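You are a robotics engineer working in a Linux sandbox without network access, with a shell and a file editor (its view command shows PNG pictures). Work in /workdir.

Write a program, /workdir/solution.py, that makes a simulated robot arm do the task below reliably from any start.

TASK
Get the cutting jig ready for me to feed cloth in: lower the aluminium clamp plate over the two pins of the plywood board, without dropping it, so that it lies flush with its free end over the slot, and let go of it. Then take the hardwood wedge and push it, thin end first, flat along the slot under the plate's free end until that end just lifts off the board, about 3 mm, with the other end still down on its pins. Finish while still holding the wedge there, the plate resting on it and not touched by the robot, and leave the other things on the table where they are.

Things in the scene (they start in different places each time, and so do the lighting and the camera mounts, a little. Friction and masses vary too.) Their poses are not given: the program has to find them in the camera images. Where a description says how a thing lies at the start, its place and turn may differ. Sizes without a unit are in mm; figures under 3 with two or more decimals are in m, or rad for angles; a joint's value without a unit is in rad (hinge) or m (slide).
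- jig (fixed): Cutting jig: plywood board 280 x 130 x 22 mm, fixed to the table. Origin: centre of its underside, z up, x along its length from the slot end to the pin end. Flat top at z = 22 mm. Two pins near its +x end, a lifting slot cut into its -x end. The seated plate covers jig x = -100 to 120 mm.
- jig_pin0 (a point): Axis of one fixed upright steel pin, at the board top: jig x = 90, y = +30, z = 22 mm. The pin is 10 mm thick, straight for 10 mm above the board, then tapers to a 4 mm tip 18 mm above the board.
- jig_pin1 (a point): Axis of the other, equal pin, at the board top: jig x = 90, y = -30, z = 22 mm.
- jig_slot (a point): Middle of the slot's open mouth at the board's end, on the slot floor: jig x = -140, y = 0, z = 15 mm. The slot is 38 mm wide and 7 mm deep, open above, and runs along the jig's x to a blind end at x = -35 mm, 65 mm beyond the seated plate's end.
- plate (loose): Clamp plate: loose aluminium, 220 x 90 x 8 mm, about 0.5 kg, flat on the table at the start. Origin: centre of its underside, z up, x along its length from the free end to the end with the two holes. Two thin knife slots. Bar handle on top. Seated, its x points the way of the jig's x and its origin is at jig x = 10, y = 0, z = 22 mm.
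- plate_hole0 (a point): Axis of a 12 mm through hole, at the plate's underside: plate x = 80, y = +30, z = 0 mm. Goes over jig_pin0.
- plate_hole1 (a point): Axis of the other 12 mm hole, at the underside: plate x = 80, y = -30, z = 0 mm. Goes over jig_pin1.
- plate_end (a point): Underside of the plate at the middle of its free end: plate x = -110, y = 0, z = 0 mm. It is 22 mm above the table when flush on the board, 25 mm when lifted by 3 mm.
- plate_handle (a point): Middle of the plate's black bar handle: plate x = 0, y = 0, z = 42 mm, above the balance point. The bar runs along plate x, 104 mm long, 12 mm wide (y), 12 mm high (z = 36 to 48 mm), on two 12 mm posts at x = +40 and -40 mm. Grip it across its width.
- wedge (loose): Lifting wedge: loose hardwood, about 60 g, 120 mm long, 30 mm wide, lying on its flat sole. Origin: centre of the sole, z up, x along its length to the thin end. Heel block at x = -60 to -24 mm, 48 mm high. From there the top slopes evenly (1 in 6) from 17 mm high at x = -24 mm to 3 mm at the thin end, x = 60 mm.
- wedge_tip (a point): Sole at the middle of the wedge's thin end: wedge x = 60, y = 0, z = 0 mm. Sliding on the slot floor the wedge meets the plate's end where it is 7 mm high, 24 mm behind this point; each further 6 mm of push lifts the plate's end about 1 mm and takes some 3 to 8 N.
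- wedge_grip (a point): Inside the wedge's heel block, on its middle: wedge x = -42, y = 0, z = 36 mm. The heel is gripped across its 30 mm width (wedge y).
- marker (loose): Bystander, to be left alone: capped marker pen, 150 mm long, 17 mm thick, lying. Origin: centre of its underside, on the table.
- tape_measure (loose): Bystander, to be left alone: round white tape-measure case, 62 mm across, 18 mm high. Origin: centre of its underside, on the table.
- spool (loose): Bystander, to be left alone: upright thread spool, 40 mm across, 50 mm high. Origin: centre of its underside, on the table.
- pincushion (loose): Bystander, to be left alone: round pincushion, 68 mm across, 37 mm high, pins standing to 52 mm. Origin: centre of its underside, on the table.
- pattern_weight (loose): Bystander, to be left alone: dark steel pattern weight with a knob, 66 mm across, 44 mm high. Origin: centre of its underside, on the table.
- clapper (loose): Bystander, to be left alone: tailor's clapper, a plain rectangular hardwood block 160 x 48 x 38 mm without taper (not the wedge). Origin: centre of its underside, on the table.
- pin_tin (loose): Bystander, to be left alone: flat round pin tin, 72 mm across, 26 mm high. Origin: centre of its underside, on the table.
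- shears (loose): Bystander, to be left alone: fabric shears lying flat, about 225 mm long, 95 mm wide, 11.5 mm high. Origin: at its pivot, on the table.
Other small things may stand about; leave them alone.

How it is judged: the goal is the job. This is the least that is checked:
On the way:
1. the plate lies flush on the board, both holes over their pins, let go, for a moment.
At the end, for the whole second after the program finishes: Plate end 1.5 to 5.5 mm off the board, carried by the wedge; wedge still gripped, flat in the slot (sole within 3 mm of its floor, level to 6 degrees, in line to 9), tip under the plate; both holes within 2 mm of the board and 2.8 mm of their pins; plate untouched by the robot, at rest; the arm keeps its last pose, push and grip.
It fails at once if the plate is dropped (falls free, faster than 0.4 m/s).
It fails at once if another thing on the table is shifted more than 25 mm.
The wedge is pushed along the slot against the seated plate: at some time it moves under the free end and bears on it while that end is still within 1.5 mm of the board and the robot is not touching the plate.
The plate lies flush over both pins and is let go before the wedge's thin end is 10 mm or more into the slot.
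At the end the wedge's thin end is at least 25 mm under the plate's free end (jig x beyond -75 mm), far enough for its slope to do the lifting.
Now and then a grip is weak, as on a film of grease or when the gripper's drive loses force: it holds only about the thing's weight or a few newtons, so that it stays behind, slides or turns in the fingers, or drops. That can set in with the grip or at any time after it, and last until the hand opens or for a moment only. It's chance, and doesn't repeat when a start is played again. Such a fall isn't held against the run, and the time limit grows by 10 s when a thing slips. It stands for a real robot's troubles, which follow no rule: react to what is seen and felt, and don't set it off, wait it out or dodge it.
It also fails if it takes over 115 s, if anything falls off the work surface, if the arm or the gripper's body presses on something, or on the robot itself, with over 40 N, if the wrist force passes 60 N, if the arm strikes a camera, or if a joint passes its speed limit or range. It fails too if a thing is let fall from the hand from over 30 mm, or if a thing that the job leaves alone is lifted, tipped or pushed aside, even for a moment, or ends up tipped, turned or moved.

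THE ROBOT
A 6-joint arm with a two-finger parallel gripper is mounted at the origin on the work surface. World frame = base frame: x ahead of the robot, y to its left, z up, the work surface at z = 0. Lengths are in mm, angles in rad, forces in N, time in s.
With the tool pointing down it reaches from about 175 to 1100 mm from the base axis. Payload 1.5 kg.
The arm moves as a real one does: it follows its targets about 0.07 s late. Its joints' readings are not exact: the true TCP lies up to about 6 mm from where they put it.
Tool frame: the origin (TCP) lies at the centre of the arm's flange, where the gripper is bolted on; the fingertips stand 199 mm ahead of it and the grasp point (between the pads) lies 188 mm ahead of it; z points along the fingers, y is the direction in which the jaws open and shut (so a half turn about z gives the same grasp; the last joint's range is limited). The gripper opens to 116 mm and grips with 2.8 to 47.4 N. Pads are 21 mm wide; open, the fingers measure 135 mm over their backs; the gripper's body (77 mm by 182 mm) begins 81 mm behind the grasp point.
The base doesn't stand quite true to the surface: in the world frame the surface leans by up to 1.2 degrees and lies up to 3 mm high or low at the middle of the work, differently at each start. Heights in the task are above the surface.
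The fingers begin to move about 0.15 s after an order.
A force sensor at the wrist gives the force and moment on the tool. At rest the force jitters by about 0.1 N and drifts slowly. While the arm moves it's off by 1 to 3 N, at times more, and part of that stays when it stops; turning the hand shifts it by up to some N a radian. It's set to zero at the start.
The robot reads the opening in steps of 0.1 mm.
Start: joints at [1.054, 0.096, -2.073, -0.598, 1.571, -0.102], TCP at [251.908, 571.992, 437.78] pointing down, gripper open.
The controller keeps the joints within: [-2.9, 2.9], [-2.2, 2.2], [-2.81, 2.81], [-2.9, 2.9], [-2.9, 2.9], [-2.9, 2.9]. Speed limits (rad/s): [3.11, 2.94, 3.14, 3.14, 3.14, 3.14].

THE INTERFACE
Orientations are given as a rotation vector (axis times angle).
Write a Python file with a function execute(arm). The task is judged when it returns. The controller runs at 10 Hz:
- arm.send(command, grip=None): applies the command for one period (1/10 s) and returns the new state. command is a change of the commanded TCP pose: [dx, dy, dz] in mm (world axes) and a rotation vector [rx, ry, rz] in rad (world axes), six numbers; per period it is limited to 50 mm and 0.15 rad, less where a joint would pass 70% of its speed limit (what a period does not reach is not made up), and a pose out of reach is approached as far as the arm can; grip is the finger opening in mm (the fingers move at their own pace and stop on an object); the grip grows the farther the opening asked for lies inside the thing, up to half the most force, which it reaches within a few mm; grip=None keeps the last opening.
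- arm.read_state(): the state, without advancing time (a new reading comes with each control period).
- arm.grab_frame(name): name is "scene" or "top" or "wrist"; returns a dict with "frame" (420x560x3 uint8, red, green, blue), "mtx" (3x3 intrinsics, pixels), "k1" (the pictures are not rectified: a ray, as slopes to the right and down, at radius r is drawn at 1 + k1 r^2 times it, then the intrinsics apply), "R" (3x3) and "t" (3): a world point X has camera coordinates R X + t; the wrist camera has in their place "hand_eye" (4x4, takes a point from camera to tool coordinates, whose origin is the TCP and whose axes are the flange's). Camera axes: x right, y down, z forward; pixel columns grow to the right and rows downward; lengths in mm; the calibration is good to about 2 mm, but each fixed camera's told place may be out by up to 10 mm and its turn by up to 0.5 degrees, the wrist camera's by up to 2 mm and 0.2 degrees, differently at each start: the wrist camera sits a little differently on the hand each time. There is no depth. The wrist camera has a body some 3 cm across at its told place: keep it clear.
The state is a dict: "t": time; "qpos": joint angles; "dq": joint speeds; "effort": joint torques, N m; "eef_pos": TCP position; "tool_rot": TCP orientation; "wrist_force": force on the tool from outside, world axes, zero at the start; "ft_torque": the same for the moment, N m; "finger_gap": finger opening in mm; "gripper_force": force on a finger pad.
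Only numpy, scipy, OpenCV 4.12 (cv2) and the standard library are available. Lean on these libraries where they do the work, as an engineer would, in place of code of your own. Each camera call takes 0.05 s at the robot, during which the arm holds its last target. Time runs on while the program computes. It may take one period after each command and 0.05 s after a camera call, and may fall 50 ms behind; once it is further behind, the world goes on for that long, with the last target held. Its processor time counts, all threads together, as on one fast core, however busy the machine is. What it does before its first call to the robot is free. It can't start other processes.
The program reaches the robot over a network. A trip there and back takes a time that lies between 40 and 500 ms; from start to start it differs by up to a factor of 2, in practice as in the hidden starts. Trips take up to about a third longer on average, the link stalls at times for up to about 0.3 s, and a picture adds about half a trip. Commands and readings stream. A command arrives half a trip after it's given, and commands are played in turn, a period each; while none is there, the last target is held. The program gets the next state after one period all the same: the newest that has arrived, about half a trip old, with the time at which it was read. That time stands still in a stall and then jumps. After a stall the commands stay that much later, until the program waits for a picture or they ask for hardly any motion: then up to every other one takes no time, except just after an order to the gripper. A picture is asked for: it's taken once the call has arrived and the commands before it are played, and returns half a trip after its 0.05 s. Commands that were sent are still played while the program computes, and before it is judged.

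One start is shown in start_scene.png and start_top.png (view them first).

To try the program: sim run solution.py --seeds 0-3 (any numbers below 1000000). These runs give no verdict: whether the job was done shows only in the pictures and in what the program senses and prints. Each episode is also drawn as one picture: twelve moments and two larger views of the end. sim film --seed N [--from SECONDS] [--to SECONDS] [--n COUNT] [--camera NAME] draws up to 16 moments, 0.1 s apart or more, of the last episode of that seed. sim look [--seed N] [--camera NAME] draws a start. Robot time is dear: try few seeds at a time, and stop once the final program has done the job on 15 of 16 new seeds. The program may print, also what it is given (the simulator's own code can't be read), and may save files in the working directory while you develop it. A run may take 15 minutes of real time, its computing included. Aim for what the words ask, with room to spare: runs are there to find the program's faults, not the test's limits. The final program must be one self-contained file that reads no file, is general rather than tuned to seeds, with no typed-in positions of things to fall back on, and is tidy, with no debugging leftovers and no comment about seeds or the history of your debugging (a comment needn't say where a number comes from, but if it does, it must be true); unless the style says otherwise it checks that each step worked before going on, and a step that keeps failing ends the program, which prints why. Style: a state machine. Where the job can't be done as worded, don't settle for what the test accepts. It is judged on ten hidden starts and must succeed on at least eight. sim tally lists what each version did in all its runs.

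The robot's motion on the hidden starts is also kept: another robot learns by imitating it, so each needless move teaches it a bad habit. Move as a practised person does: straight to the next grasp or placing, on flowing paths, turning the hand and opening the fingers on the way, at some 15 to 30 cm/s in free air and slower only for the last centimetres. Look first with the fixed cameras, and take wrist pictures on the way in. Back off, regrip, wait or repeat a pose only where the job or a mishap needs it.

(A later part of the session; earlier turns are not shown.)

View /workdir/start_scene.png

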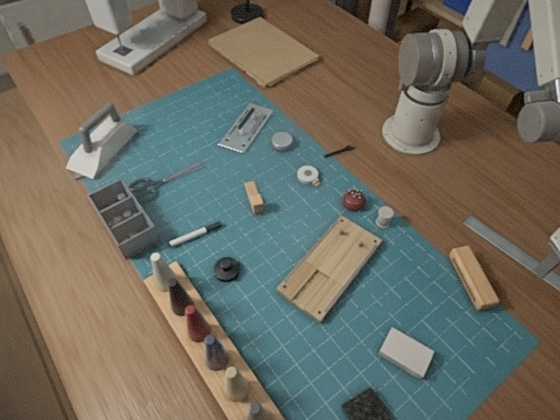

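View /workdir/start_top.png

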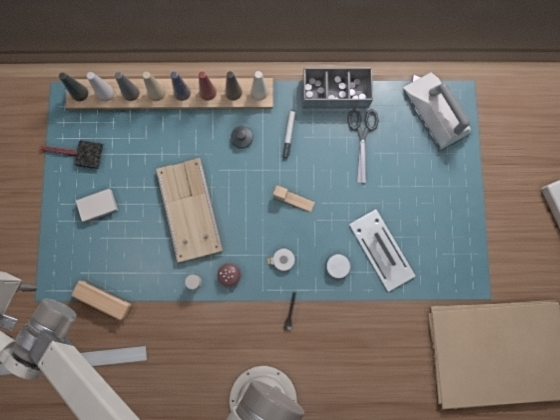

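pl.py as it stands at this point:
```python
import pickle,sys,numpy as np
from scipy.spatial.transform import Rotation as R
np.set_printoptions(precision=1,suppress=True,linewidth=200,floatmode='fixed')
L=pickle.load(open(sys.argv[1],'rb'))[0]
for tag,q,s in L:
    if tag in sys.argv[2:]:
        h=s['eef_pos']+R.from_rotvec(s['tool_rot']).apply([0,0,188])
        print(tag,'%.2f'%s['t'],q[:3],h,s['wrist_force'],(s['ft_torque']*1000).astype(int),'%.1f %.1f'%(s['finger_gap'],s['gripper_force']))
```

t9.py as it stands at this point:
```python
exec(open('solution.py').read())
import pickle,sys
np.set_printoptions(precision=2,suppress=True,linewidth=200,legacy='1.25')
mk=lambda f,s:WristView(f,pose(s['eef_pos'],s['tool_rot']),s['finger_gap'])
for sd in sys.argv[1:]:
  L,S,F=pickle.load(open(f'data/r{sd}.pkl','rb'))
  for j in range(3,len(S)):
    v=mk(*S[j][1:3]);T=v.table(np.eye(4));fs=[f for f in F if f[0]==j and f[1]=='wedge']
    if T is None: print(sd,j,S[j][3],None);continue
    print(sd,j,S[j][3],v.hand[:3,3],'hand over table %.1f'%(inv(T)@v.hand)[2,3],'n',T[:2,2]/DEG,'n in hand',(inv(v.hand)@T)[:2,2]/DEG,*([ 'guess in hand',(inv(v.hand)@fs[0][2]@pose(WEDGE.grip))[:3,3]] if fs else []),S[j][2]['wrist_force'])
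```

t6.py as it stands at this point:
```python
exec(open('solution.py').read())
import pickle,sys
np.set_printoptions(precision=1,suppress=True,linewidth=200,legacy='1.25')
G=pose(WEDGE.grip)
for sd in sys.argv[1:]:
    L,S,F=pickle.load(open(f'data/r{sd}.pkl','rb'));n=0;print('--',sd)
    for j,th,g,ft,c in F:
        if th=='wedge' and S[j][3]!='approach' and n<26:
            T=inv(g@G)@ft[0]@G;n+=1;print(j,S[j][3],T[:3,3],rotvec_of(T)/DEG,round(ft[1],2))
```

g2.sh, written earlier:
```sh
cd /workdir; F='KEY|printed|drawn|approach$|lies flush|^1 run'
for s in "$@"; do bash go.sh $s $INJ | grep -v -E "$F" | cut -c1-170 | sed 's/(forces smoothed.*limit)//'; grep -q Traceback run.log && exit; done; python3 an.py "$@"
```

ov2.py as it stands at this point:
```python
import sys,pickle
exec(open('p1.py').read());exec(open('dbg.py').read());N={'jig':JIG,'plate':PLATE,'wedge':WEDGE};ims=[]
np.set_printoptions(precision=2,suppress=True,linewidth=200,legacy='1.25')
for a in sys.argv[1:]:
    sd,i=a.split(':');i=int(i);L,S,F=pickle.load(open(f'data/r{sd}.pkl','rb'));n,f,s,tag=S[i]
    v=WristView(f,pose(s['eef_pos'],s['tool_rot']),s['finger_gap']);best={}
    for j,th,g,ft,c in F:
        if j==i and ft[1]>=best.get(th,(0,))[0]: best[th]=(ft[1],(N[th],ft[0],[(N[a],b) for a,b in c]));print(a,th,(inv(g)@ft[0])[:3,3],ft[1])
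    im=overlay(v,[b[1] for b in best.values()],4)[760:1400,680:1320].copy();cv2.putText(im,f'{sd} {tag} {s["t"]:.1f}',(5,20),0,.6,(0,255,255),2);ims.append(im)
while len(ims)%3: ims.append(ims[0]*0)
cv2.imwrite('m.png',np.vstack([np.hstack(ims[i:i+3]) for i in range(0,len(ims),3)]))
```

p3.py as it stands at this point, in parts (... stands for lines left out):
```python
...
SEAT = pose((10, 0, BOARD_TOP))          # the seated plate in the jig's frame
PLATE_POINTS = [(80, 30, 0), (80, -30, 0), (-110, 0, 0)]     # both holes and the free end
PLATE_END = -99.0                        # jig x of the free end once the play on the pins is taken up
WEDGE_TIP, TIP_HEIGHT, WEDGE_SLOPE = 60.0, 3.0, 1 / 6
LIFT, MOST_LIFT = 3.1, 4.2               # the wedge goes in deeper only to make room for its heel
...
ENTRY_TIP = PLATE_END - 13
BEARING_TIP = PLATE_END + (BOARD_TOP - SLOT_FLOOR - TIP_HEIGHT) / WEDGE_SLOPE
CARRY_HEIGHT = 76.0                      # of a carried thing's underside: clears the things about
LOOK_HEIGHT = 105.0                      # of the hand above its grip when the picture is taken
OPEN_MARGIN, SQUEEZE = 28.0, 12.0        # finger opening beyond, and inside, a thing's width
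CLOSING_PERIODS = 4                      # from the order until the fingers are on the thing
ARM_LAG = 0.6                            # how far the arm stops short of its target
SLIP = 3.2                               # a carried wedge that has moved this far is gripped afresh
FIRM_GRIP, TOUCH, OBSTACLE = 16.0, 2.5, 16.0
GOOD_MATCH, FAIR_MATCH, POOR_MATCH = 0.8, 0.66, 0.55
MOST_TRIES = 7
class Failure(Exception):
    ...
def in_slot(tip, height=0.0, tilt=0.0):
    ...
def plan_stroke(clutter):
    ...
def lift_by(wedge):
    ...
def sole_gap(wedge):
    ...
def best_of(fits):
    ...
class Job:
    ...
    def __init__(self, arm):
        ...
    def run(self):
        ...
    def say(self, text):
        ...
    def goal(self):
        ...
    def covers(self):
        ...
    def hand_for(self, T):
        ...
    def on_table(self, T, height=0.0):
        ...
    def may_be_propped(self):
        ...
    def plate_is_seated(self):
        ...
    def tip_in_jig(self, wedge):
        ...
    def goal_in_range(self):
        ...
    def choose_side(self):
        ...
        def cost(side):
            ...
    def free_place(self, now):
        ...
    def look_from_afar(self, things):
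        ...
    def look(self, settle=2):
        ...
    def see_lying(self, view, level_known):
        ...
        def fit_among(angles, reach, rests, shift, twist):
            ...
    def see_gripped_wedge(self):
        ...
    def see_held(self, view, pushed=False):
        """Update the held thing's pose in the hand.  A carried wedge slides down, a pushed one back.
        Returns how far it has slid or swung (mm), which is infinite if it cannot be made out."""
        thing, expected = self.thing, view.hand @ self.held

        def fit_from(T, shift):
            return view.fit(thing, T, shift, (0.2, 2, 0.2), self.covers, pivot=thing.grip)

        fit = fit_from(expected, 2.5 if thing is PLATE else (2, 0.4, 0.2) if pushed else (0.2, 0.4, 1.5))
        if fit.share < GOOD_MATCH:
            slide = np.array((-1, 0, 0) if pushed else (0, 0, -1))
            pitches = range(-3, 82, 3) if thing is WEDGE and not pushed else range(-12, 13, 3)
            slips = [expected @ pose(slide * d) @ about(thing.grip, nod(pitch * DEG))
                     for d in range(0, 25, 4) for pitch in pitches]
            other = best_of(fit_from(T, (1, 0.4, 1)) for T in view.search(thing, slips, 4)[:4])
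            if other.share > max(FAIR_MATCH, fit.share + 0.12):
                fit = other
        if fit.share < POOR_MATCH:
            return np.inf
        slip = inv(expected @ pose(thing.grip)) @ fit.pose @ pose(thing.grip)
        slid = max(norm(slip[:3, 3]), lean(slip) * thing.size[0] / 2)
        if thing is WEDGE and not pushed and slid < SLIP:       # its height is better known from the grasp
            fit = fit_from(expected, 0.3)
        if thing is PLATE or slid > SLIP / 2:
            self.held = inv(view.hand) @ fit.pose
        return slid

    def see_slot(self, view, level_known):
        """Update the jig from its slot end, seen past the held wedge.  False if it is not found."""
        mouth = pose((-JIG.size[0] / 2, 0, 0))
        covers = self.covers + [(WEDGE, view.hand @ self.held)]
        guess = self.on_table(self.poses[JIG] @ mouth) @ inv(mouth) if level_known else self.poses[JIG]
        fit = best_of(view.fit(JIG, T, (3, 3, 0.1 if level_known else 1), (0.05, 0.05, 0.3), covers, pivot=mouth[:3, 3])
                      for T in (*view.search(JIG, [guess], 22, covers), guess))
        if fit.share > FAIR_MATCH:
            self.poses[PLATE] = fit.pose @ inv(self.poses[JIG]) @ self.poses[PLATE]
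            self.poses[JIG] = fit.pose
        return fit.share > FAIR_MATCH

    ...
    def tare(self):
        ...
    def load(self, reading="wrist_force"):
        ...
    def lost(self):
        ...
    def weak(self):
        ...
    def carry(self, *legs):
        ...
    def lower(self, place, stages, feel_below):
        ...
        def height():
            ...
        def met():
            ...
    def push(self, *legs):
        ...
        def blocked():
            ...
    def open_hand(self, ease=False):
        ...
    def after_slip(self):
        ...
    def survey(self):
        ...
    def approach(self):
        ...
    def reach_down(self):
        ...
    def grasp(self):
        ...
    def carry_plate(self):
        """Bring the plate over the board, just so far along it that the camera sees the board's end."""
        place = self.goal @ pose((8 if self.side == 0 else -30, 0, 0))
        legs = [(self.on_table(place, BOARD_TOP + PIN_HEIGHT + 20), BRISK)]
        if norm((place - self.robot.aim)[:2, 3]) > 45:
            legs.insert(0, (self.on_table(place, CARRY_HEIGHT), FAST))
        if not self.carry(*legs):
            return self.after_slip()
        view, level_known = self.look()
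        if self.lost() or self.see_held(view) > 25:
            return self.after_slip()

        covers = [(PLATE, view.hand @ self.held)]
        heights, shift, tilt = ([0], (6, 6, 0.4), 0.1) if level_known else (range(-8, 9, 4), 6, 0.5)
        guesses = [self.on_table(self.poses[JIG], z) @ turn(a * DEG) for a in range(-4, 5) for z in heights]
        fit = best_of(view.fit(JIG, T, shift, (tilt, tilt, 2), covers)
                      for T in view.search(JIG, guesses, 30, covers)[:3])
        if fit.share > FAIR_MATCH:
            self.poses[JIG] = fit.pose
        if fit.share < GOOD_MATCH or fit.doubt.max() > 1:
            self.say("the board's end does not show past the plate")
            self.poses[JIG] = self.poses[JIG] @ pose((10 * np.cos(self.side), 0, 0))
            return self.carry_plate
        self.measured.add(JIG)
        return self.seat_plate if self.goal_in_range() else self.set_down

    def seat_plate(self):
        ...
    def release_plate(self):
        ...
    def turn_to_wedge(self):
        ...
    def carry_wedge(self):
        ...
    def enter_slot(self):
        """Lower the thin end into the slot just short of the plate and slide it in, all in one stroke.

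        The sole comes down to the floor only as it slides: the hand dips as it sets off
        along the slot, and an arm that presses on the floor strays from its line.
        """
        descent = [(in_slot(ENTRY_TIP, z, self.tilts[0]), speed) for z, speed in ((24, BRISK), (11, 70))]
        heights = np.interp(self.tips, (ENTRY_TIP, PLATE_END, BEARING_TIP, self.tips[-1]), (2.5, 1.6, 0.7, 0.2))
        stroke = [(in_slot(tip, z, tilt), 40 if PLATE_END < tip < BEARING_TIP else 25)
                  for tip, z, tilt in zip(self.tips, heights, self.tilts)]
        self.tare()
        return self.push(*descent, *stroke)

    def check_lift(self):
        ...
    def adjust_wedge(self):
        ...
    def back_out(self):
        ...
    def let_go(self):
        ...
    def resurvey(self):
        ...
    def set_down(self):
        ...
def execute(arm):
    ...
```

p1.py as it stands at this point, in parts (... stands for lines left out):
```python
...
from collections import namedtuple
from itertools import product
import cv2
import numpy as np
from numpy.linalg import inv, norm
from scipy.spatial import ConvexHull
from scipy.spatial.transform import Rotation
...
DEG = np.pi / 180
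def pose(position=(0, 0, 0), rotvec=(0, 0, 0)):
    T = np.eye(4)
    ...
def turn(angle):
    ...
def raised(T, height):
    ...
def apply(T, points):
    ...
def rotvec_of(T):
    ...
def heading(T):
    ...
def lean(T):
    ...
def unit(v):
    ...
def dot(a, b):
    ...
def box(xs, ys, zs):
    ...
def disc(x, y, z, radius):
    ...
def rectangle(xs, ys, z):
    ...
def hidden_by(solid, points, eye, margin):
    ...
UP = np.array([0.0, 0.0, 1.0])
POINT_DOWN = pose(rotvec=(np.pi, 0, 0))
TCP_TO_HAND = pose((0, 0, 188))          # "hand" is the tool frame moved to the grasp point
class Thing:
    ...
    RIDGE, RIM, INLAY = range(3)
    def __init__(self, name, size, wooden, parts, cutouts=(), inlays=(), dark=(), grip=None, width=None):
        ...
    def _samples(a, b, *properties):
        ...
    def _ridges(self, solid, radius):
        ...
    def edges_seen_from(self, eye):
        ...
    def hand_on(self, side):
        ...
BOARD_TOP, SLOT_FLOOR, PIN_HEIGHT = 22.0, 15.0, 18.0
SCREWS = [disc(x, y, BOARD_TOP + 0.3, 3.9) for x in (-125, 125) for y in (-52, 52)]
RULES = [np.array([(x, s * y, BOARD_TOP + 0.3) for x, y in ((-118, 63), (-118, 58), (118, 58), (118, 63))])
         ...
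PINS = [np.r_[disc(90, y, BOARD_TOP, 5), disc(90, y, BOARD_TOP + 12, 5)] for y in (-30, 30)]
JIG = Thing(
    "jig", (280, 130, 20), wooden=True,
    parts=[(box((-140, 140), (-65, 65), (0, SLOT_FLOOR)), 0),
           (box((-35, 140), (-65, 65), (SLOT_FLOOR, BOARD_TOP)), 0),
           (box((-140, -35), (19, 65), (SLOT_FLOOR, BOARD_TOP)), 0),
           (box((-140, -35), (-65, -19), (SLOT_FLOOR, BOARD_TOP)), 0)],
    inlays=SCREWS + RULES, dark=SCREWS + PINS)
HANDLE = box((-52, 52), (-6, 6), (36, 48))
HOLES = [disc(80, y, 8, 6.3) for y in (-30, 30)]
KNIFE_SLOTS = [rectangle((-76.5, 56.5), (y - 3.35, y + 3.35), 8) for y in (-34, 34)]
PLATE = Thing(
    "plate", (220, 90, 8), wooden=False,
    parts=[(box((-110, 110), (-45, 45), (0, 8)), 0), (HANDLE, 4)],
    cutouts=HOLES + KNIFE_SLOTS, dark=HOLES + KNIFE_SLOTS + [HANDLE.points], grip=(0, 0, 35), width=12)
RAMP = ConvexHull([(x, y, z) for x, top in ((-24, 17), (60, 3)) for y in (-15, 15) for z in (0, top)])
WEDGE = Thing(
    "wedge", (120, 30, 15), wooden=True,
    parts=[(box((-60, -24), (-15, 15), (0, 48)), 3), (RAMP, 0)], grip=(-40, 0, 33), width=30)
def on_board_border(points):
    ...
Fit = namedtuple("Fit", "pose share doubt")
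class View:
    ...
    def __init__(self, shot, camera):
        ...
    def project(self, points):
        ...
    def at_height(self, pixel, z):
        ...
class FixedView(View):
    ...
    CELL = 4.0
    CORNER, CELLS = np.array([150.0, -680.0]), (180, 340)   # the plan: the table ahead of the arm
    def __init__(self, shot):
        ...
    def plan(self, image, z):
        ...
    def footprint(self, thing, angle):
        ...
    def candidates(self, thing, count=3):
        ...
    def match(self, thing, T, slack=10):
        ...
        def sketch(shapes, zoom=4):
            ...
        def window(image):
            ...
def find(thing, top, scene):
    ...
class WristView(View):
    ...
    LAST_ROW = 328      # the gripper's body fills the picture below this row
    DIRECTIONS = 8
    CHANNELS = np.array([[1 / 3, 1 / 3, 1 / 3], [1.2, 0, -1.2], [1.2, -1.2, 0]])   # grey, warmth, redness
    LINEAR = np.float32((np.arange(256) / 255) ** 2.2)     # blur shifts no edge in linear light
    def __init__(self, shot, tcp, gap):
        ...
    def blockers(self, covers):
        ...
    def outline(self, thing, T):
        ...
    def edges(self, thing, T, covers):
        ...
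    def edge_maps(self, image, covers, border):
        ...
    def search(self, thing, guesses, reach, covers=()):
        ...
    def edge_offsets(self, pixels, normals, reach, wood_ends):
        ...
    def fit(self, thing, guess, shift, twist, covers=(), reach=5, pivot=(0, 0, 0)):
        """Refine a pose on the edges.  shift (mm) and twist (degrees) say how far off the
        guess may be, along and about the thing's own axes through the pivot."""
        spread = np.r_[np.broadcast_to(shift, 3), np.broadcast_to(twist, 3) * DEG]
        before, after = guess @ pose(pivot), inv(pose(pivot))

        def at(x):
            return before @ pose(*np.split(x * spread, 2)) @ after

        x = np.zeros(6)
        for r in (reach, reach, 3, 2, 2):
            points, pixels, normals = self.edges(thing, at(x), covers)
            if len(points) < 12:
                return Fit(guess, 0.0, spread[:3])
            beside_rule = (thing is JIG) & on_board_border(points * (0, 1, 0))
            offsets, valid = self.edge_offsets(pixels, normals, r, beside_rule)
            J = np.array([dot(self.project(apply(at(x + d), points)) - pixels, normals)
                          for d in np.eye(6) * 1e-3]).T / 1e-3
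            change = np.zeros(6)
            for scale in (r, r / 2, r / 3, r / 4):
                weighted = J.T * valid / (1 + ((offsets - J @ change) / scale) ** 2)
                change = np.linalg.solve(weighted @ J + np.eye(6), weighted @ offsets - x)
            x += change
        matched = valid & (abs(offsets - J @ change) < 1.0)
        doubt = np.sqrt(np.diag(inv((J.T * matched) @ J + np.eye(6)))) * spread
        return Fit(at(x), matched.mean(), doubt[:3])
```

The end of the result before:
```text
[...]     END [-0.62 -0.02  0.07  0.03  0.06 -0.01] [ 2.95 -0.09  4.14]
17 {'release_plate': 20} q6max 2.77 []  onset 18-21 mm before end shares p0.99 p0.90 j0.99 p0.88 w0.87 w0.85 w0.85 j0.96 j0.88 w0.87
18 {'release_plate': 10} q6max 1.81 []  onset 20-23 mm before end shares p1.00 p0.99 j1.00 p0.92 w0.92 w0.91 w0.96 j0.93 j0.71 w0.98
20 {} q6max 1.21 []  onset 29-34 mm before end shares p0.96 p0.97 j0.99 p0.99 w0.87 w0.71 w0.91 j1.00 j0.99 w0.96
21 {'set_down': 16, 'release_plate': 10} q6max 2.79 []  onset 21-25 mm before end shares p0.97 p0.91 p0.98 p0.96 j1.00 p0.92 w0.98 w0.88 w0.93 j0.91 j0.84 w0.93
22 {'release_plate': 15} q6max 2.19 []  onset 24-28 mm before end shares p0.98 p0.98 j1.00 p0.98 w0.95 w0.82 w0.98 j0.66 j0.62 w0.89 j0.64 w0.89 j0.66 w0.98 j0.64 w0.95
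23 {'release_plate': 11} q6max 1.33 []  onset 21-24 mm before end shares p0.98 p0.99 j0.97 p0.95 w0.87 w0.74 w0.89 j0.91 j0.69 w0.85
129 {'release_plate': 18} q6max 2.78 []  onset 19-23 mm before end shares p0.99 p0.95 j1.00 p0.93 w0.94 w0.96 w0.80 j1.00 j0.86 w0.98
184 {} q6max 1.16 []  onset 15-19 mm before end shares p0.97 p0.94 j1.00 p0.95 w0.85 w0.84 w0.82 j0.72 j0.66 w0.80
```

```bash
cd /workdir; python3 pl.py data/r20.pkl enter_slot check_lift | tail -n 20; python3 t9.py 20 22 | grep -v plate; python3 t6.py 20 22; sed -i 's/\[760:1400,680:1320\]/[760:1400,760:1640]/; s/%3/%2/; s/i+3/i+2/; s/len(ims),3/len(ims),2/' ov2.py; python3 ov2.py 20:6 20:8 22:7 22:8 184:7 23:6 >/dev/null
```

View /workdir/m.png

```text
enter_slot 26.85 [655.0 310.8  52.6] [660.4 311.3  57.7] [ 2.0 -0.5 -0.6] [-23 -32  47] 30.0 23.6
enter_slot 26.95 [652.6 310.7  52.4] [660.6 311.3  56.0] [ 1.9 -0.6 -0.5] [-21 -14  41] 30.0 23.6
enter_slot 27.05 [650.1 310.7  52.2] [661.1 311.5  55.7] [ 1.8 -0.6 -0.7] [-20  -4  41] 30.0 23.6
enter_slot 27.12 [647.1 310.6  51.9] [661.4 311.6  56.0] [ 2.5 -0.4 -0.1] [ -5 -60  41] 30.0 23.6
enter_slot 27.20 [643.5 310.5  51.7] [659.4 310.9  54.4] [ 1.9 -0.4 -0.3] [-18 -34  51] 30.0 23.6
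enter_slot 27.36 [639.6 310.4  51.5] [652.5 308.3  50.0] [ 2.2 -0.6 -0.2] [-3  0 40] 30.0 23.6
enter_slot 27.45 [635.7 310.4  51.3] [650.0 307.8  50.6] [ 1.8 -0.7 -0.6] [-24 -37  50] 30.0 23.6
enter_slot 27.55 [631.9 310.3  51.0] [646.7 308.5  51.7] [ 1.8 -0.4 -0.6] [-14 -34  49] 30.0 23.6
enter_slot 27.64 [628.0 310.2  50.8] [642.9 309.4  52.1] [ 1.6 -0.6 -0.6] [-10 -22  43] 30.0 23.6
enter_slot 27.74 [624.4 310.1  50.6] [638.5 310.0  52.1] [ 1.9 -0.5 -0.7] [ -8 -10  40] 30.0 23.6
enter_slot 27.87 [621.5 310.0  50.5] [633.4 310.3  51.8] [ 2.5 -0.2 -1.6] [  -6 -177   50] 30.0 23.6
enter_slot 27.92 [619.0 310.0  50.4] [631.4 310.3  51.7] [ 2.7 -0.3 -2.4] [  -2 -296   48] 30.0 23.6
enter_slot 28.05 [616.5 309.9  50.2] [626.2 310.2  51.2] [ 3.1 -0.4 -3.0] [ -12 -437   59] 30.0 23.6
enter_slot 28.15 [614.1 309.9  50.1] [622.9 310.1  51.0] [ 3.4 -0.9 -3.1] [  -1 -496   53] 29.8 23.7
enter_slot 28.25 [611.7 309.8  50.0] [620.2 310.1  51.0] [ 3.6 -0.7 -3.7] [  -3 -499   52] 29.8 23.7
enter_slot 28.36 [609.3 309.8  49.9] [617.8 310.1  51.0] [ 3.6 -0.7 -3.5] [  -2 -505   55] 29.8 23.6
enter_slot 28.44 [606.9 309.7  49.8] [615.8 310.1  50.9] [ 3.4 -0.2 -3.4] [   0 -482   50] 29.8 23.6
enter_slot 28.56 [605.1 309.7  49.7] [613.0 310.0  50.8] [ 3.0 -0.5 -3.4] [  -4 -478   50] 29.8 23.6
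check_lift 28.66 [604.5 309.7  49.7] [610.6 310.0  50.7] [ 3.1 -0.6 -3.4] [   5 -468   44] 29.8 23.7
check_lift 28.75 [604.5 309.7  49.7] [608.3 309.9  50.6] [ 3.4 -0.5 -3.1] [   1 -464   51] 29.8 23.6
20 5 approach [ 594.87 -174.55  144.93] hand over table 138.5 n [-1.1   0.84] n in hand [-0.34 -0.11] guess in hand [  2.94  -0.99 105.58] [ 1.59 -3.06  0.  ]
20 6 grasp [ 597.21 -179.03   40.19] hand over table 33.1 n [-1.19  0.87] n in hand [0.05 0.1 ] guess in hand [-0.25  0.16  0.15] [ 1.78 -3.21  0.54]
20 7 carry_wedge [644.83 312.96 110.7 ] hand over table 108.6 n [-1.1   0.52] n in hand [0.23 0.45] guess in hand [-0.82 -0.61  0.19] [ 1.9  -0.66 -0.67]
20 8 check_lift [604.66 309.87  50.47] hand over table 49.1 n [-1.05  0.5 ] n in hand [0.18 0.09] guess in hand [-0.82 -0.61  0.19] [ 3.02 -0.63 -3.5 ]
22 5 approach [ 539.04 -171.82  139.4 ] hand over table 139.3 n [0.21 0.53] n in hand [-0.42 -0.1 ] guess in hand [ -2.     4.63 106.23] [ 0.85  0.57 -0.01]
22 6 grasp [ 538.42 -168.54   33.9 ] hand over table 33.1 n [0.17 0.62] n in hand [0.06 0.11] guess in hand [-0.05 -0.03  0.1 ] [1.09 0.24 0.57]
22 7 carry_wedge [776.48 213.58 106.14] hand over table 109.0 n [-0.25  0.3 ] n in hand [-0.33  0.36] guess in hand [-0.86 -0.57  0.09] [-0.38  0.17 -0.42]
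22 8 check_lift [736.21 202.03  46.2 ] hand over table 48.1 n [-0.16  0.3 ] n in hand [0.24 0.14] guess in hand [-0.86 -0.57  0.09] [ 0.93  0.76 -2.24]
22 9 check_lift [734.62 202.07  46.13] hand over table 48.1 n [-0.19  0.32] n in hand [2.91 0.1 ] guess in hand [ 0.41 -0.37  0.9 ] [2.05 0.78 3.34]
22 10 check_lift [734.87 201.56  47.43] hand over table 49.5 n [-0.24  0.32] n in hand [5.33 0.15] guess in hand [ 0.03 -0.43  2.2 ] [0.91 1.34 2.22]
22 11 check_lift [736.   201.74  47.15] hand over table 48.2 n [-0.29  0.28] n in hand [3.35 0.12] guess in hand [-1.85 -1.1   1.89] [-0.13  0.07 -3.41]
-- 20
6 grasp [ 0.6 -0.8  0. ] [0. 0. 0.] 0.71
6 grasp [-0.1 -0.2  0. ] [0. 0. 0.] 0.71
7 carry_wedge [-0.1 -0.2 -0.5] [-0.  0.  0.] 0.91
7 carry_wedge [-0.2 -0.2 -0. ] [-0. -0.  0.] 0.91
8 check_lift [-0.2 -0.1  0. ] [0.  0.4 0. ] 0.96
-- 22
6 grasp [ 0.8 -0.5  0. ] [0.  0.  0.1] 0.82
6 grasp [-0.4  0.1  0. ] [0.  0.  0.1] 0.82
7 carry_wedge [-0.  -0.  -0.1] [0.  0.2 0.1] 0.98
7 carry_wedge [-0. -0. -0.] [0.  0.2 0.1] 0.98
8 check_lift [-1.3  0.2 -0. ] [-0.  -2.7  0. ] 0.89
9 check_lift [ 0.3 -0.1 -0. ] [-0.  -2.5 -0. ] 0.89
10 check_lift [ 0.3  0.  -0. ] [-0.  -1.2 -0. ] 0.73
10 check_lift [-0.1 -0.1 -0.5] [-0. -1. -0.] 0.78
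10 check_lift [-0.5 -0.1  0.1] [ 0.  -1.2 -0.1] 0.98
10 check_lift [-0.2 -0.  -0.2] [-0.   1.7 -0. ] 0.8
10 check_lift [-0.1 -0.1  0.1] [-0.   1.4 -0. ] 0.74
11 check_lift [0. 0. 0.] [ 0.   0.1 -0. ] 0.95
```

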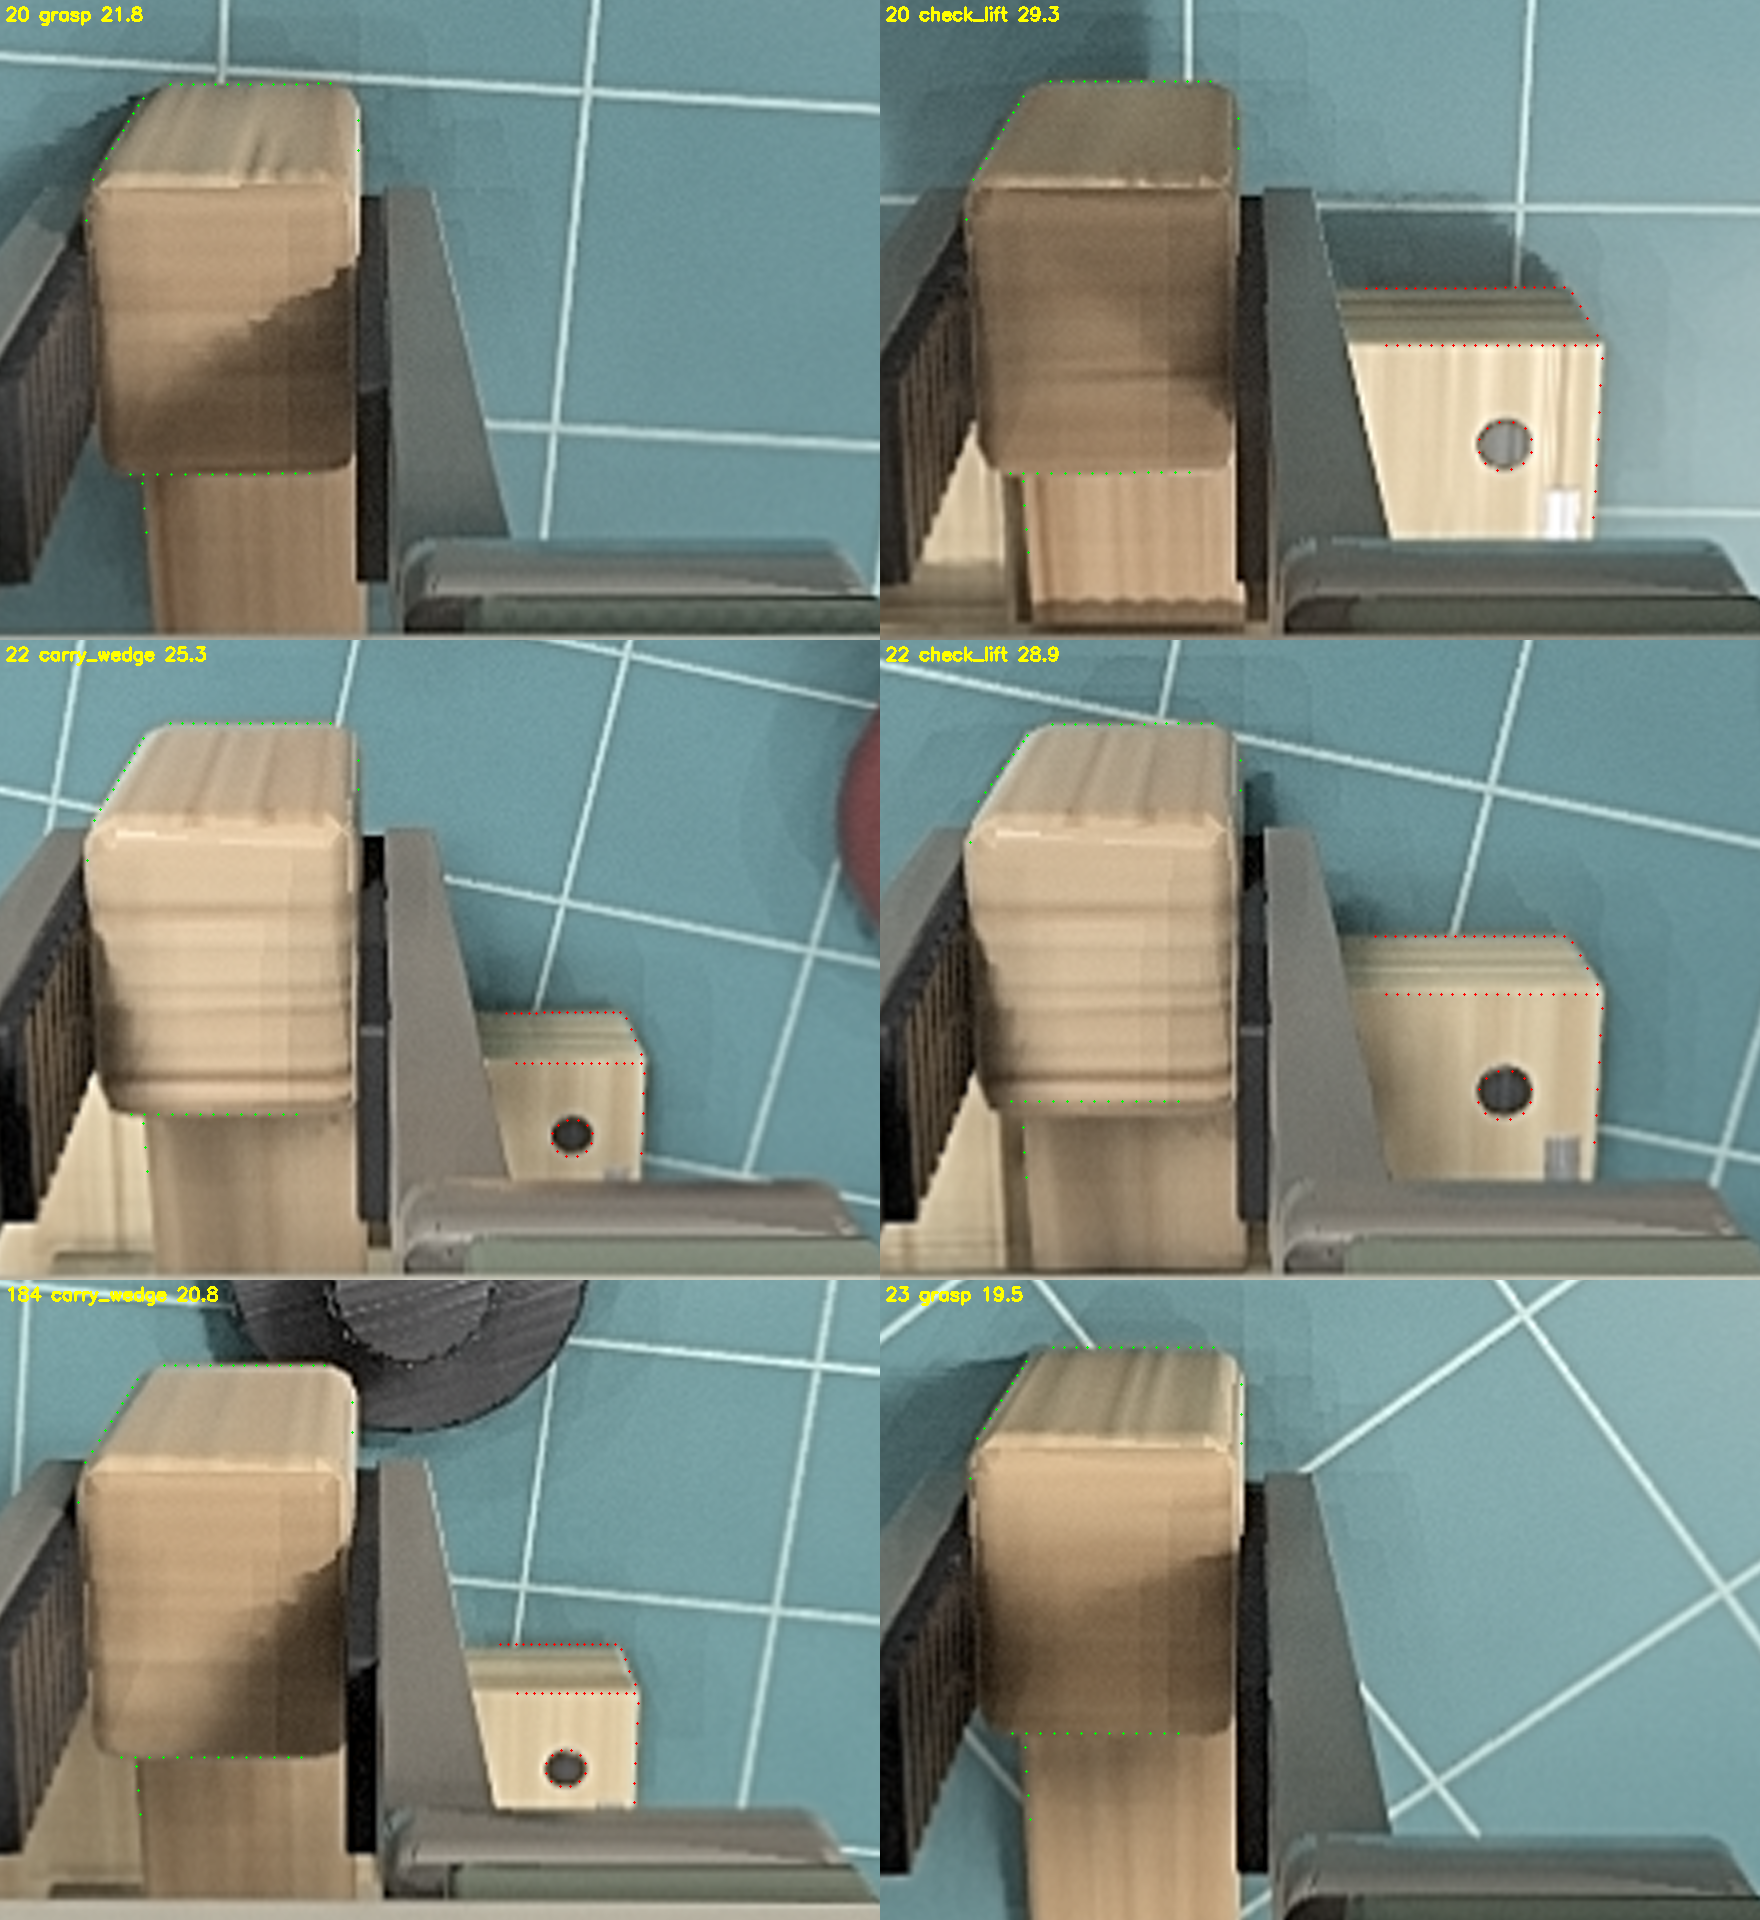

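```bash
cd /workdir; python3 - <<'E'
s=open('p3.py').read()
def rep(a,b):
    global s
    assert a in s,a
    s=s.replace(a,b)
rep('''        fit = fit_from(expected, 2.5 if''','''        if thing is WEDGE and view.fit(thing, expected, 0.2, 0.1, self.covers, reaches=(1.5, 1.5)).share > GOOD_MATCH:
            return 0.0                   # its edges are where they were; a wider look could settle on the grain
        fit = fit_from(expected, 2.5 if''')
rep('''        if fit.share > FAIR_MATCH:
            self.poses[PLATE] = fit.pose @''','''        if fit.share > POOR_MATCH:
            self.poses[PLATE] = fit.pose @''');rep("return fit.share > FAIR_MATCH","return fit.share > POOR_MATCH")
rep("(2.5, 1.6, 0.7, 0.2)","(2.4, 1.5, 0.4, -0.1)")
open('p3.py','w').write(s)
s=open('p1.py').read()
rep("covers=(), pivot=(0, 0, 0)):","covers=(), pivot=(0, 0, 0), reaches=(5, 5, 3, 2, 2)):");rep("for r in (5, 5, 3, 2, 2):","for r in reaches:")
rep('''own axes through the pivot."""''','''own axes through the pivot.  reaches: how far
        (pixels) edges are looked for in each round."""''')
open('p1.py','w').write(s)
E
mk(){ cat > inj.py <<E
_s=Log.send;_n=[0]
def send(s,c,grip=None):
    if s.tag=='$1':
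        _n[0]+=1
        if _n[0]==$2: grip=s.job.thing.width+$3
        if _n[0]==$2+$4: grip=s.job.thing.width-12
    return _s(s,c,grip)
Log.send=send
E
}; declare -f mk > mk.sh; export INJ=inj.py
mk carry_wedge 9 4 4; bash g2.sh 30 31 32; mk carry_plate 22 4 4; bash g2.sh 33;  mk enter_slot 16 1.5 11; bash g2.sh 34; ls -t pics | head -5
```

```text
seed 30: ran (35.43 s, 0.93 s of it while the program computed)
  peaks : {'wrist_N': 22.56, 'joint_speed': 0.21}
    21.8 let_go
     21.8 s: the wedge has slipped
    33.3 check_lift side 3 [48.22 -0.17  0.9  -0.01  0.1  -0.  ] [ 1.66  0.13 -2.  ]
     33.9 s: done: the wedge holds the plate's end about 3.1 mm off the board
    END [-0.76 -0.17  0.16  0.03  0.11  0.05] [ 1.81  0.04 -0.94]
seed 31: ran (33.84 s, 0.95 s of it while the program computed)
  peaks : {'wrist_N': 16.42, 'joint_speed': 0.3}
    20.2 let_go
     20.2 s: the wedge has slipped
    31.8 check_lift side 3 [48.97 -0.18  0.97 -0.01  0.12  0.  ] [ 2.43  0.59 -1.04]
     32.4 s: done: the wedge holds the plate's end about 3.1 mm off the board
    END [-0.68  0.25  0.16  0.    0.02  0.05] [ 2.76  0.65 -0.58]
seed 32: stopped at 34.67 s: the force at the wrist passed 60 N (34.67 s, 1.25 s of it while the program computed)
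  peaks : {'wrist_N': 64.04, 'joint_speed': 0.28}
     14.6 s: something stands behind the slot: the wedge has to start heel up and level out past it
     21.3 s: the wedge is slipping in the fingers
    21.3 set_down
    21.4 let_go
     21.4 s: the wedge has slipped
     23.9 s: the wrist camera does not find the wedge
    23.9 resurvey
30 {'release_plate': 22} q6max 0.67 [('carry_wedge', 21.3, 0.0, 32.4), ('carry_wedge', 21.4, 0.0, 33.8), ('carry_wedge', 21.5, 0.0, 34.0), ('carry_wedge', 21.6, 0.0, 34.0), ('carry_wedge', 21.7, 0.0, 28.8), ('carry_wedge', 21.8, 0.0, 20.9)]  onset 22-26 mm before end shares p0.95 p0.93 j0.98 p0.96 w0.88 w0.82 w0.81 w0.90 w0.73 w0.93 j0.98 j0.92 w0.96
31 {'seat_plate': 10, 'release_plate': 16} q6max 1.74 [('carry_wedge', 19.7, 0.0, 30.8), ('carry_wedge', 19.8, 0.0, 33.8), ('carry_wedge', 19.9, 0.0, 34.0), ('carry_wedge', 19.9, 0.0, 34.0), ('carry_wedge', 20.1, 0.0, 33.5), ('carry_wedge', 20.2, 0.0, 25.0)]  onset 19-20 mm before end shares p0.97 p0.96 j0.97 p0.98 w0.97 w0.96 w0.86 w0.98 w0.89 w0.96 j0.96 j0.98 w0.81
32 {'release_plate': 25} q6max 1.55 [('carry_wedge', 20.8, 0.0, 30.4), ('carry_wedge', 20.9, 0.0, 33.5), ('carry_wedge', 21.0, 0.0, 33.9), ('carry_wedge', 21.1, 0.0, 34.0), ('carry_wedge', 21.2, 0.0, 34.0), ('carry_wedge', 21.3, 0.0, 34.0)]  shares p1.00 p0.97 j0.83 p0.95 w0.93 w0.89 w0.62 w0.85 w0.78
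seed 33: ran (36.77 s, 0.66 s of it while the program computed)
  peaks : {'wrist_N': 18.78, 'joint_speed': 0.51}
    10.8 let_go
     10.8 s: the plate has slipped
     24.3 s: something stands behind the slot: the wedge has to start heel up and level out past it
    34.5 check_lift side 3 [45.23  0.83  0.38  0.03 -0.01 -0.05] [ 2.12 -0.17 -1.01]
     35.3 s: done: the wedge holds the plate's end about 2.9 mm off the board
    END [-1.    1.11  0.   -0.01 -0.01 -0.05] [ 1.25 -1.38 -0.39]
33 {'release_plate': 19} q6max 2.38 [('carry_plate', 10.4, 0.0, 15.4), ('carry_plate', 10.4, 0.0, 15.8), ('carry_plate', 10.6, 0.0, 15.9), ('carry_plate', 10.7, 0.0, 15.8), ('carry_plate', 10.8, 0.0, 6.9)]  onset 31-31 mm before end shares p0.98 p0.99 p0.99 j0.96 p1.00 w0.82 w1.00 w0.96 j0.89 j0.91 w0.98
seed 34: ran (35.48 s, 1.03 s of it while the program computed)
  peaks : {'wrist_N': 12.48, 'joint_speed': 0.33}
    26.7 check_lift side 0 [50.92 -0.22  0.88 -0.02 -0.09 -0.  ] [-0.05  0.    0.36]
    27.3 let_go
     27.3 s: the wedge has slipped
    31.7 adjust_wedge
    33.5 check_lift side 0 [51.22 -0.19  1.3   0.03  0.27  0.05] [ 3.79 -1.64  5.11]
     34.0 s: done: the wedge holds the plate's end about 3.0 mm off the board
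    END [-0.5  -0.46  0.04 -0.04  0.04 -0.02] [ 3.   -1.29  6.59]
34 {'release_plate': 12} q6max 2.81 [('enter_slot', 25.8, 0.0, 30.9), ('enter_slot', 25.9, 0.0, 31.5), ('enter_slot', 26.0, 0.0, 31.5), ('enter_slot', 26.1, 0.0, 31.5), ('enter_slot', 26.2, 0.0, 31.5), ('enter_slot', 26.3, 0.0, 31.5)]  onset 10-12 mm before end shares p0.99 p0.96 j0.94 p0.93 w0.90 w0.98 w0.98 j0.98 j0.99 w1.00 w0.84 j1.00 w0.90
film_77_34.png
film_76_33.png
film_75_32.png
film_74_31.png
film_73_30.png
```

View /workdir/pics/film_75_32.png

View /workdir/pics/film_76_33.png

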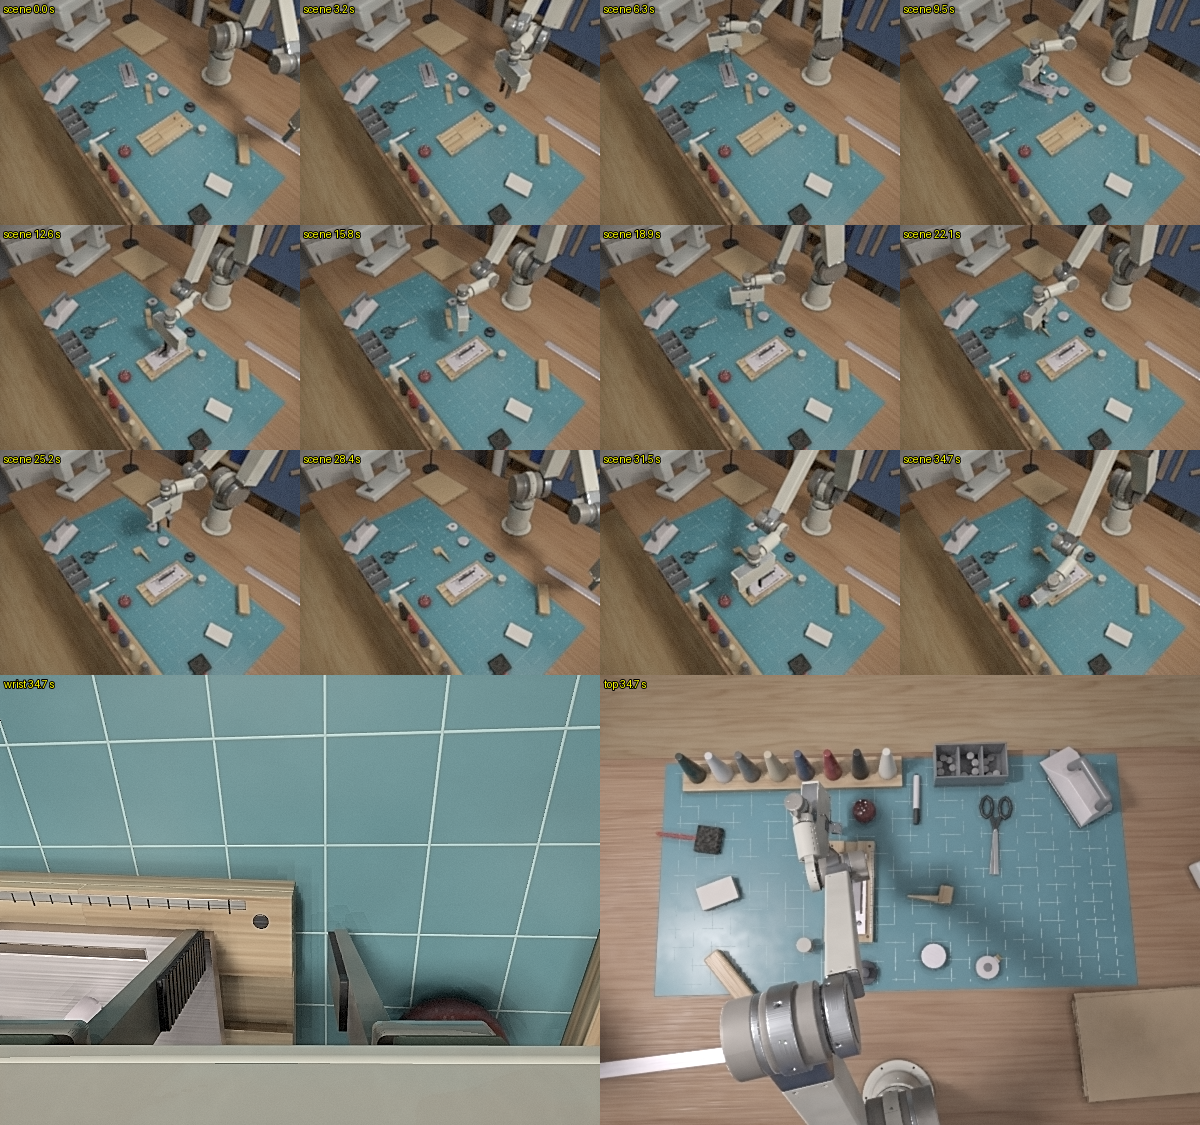

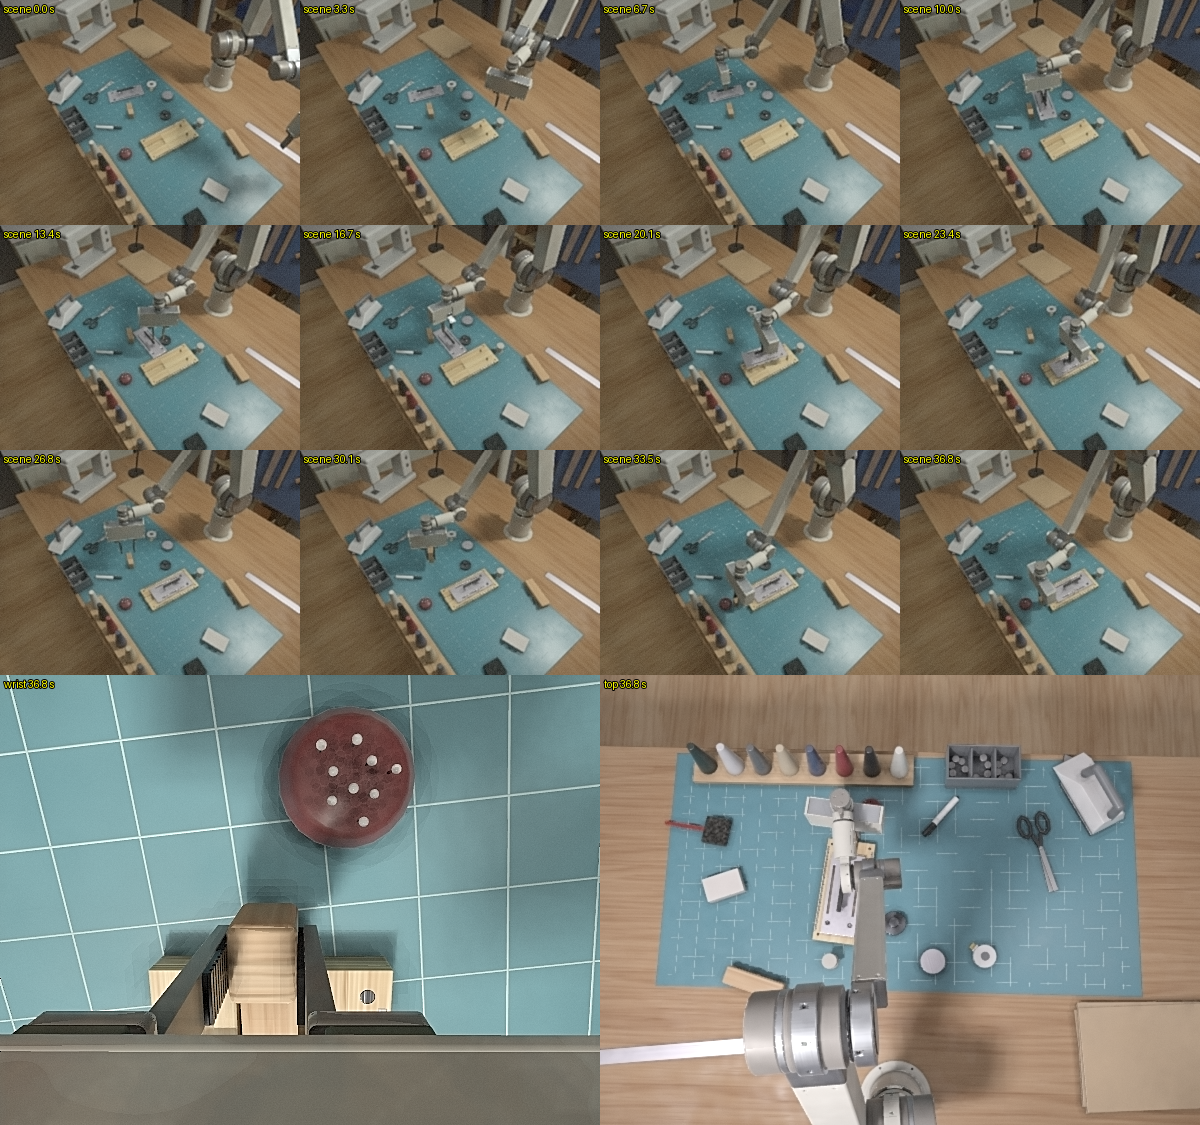

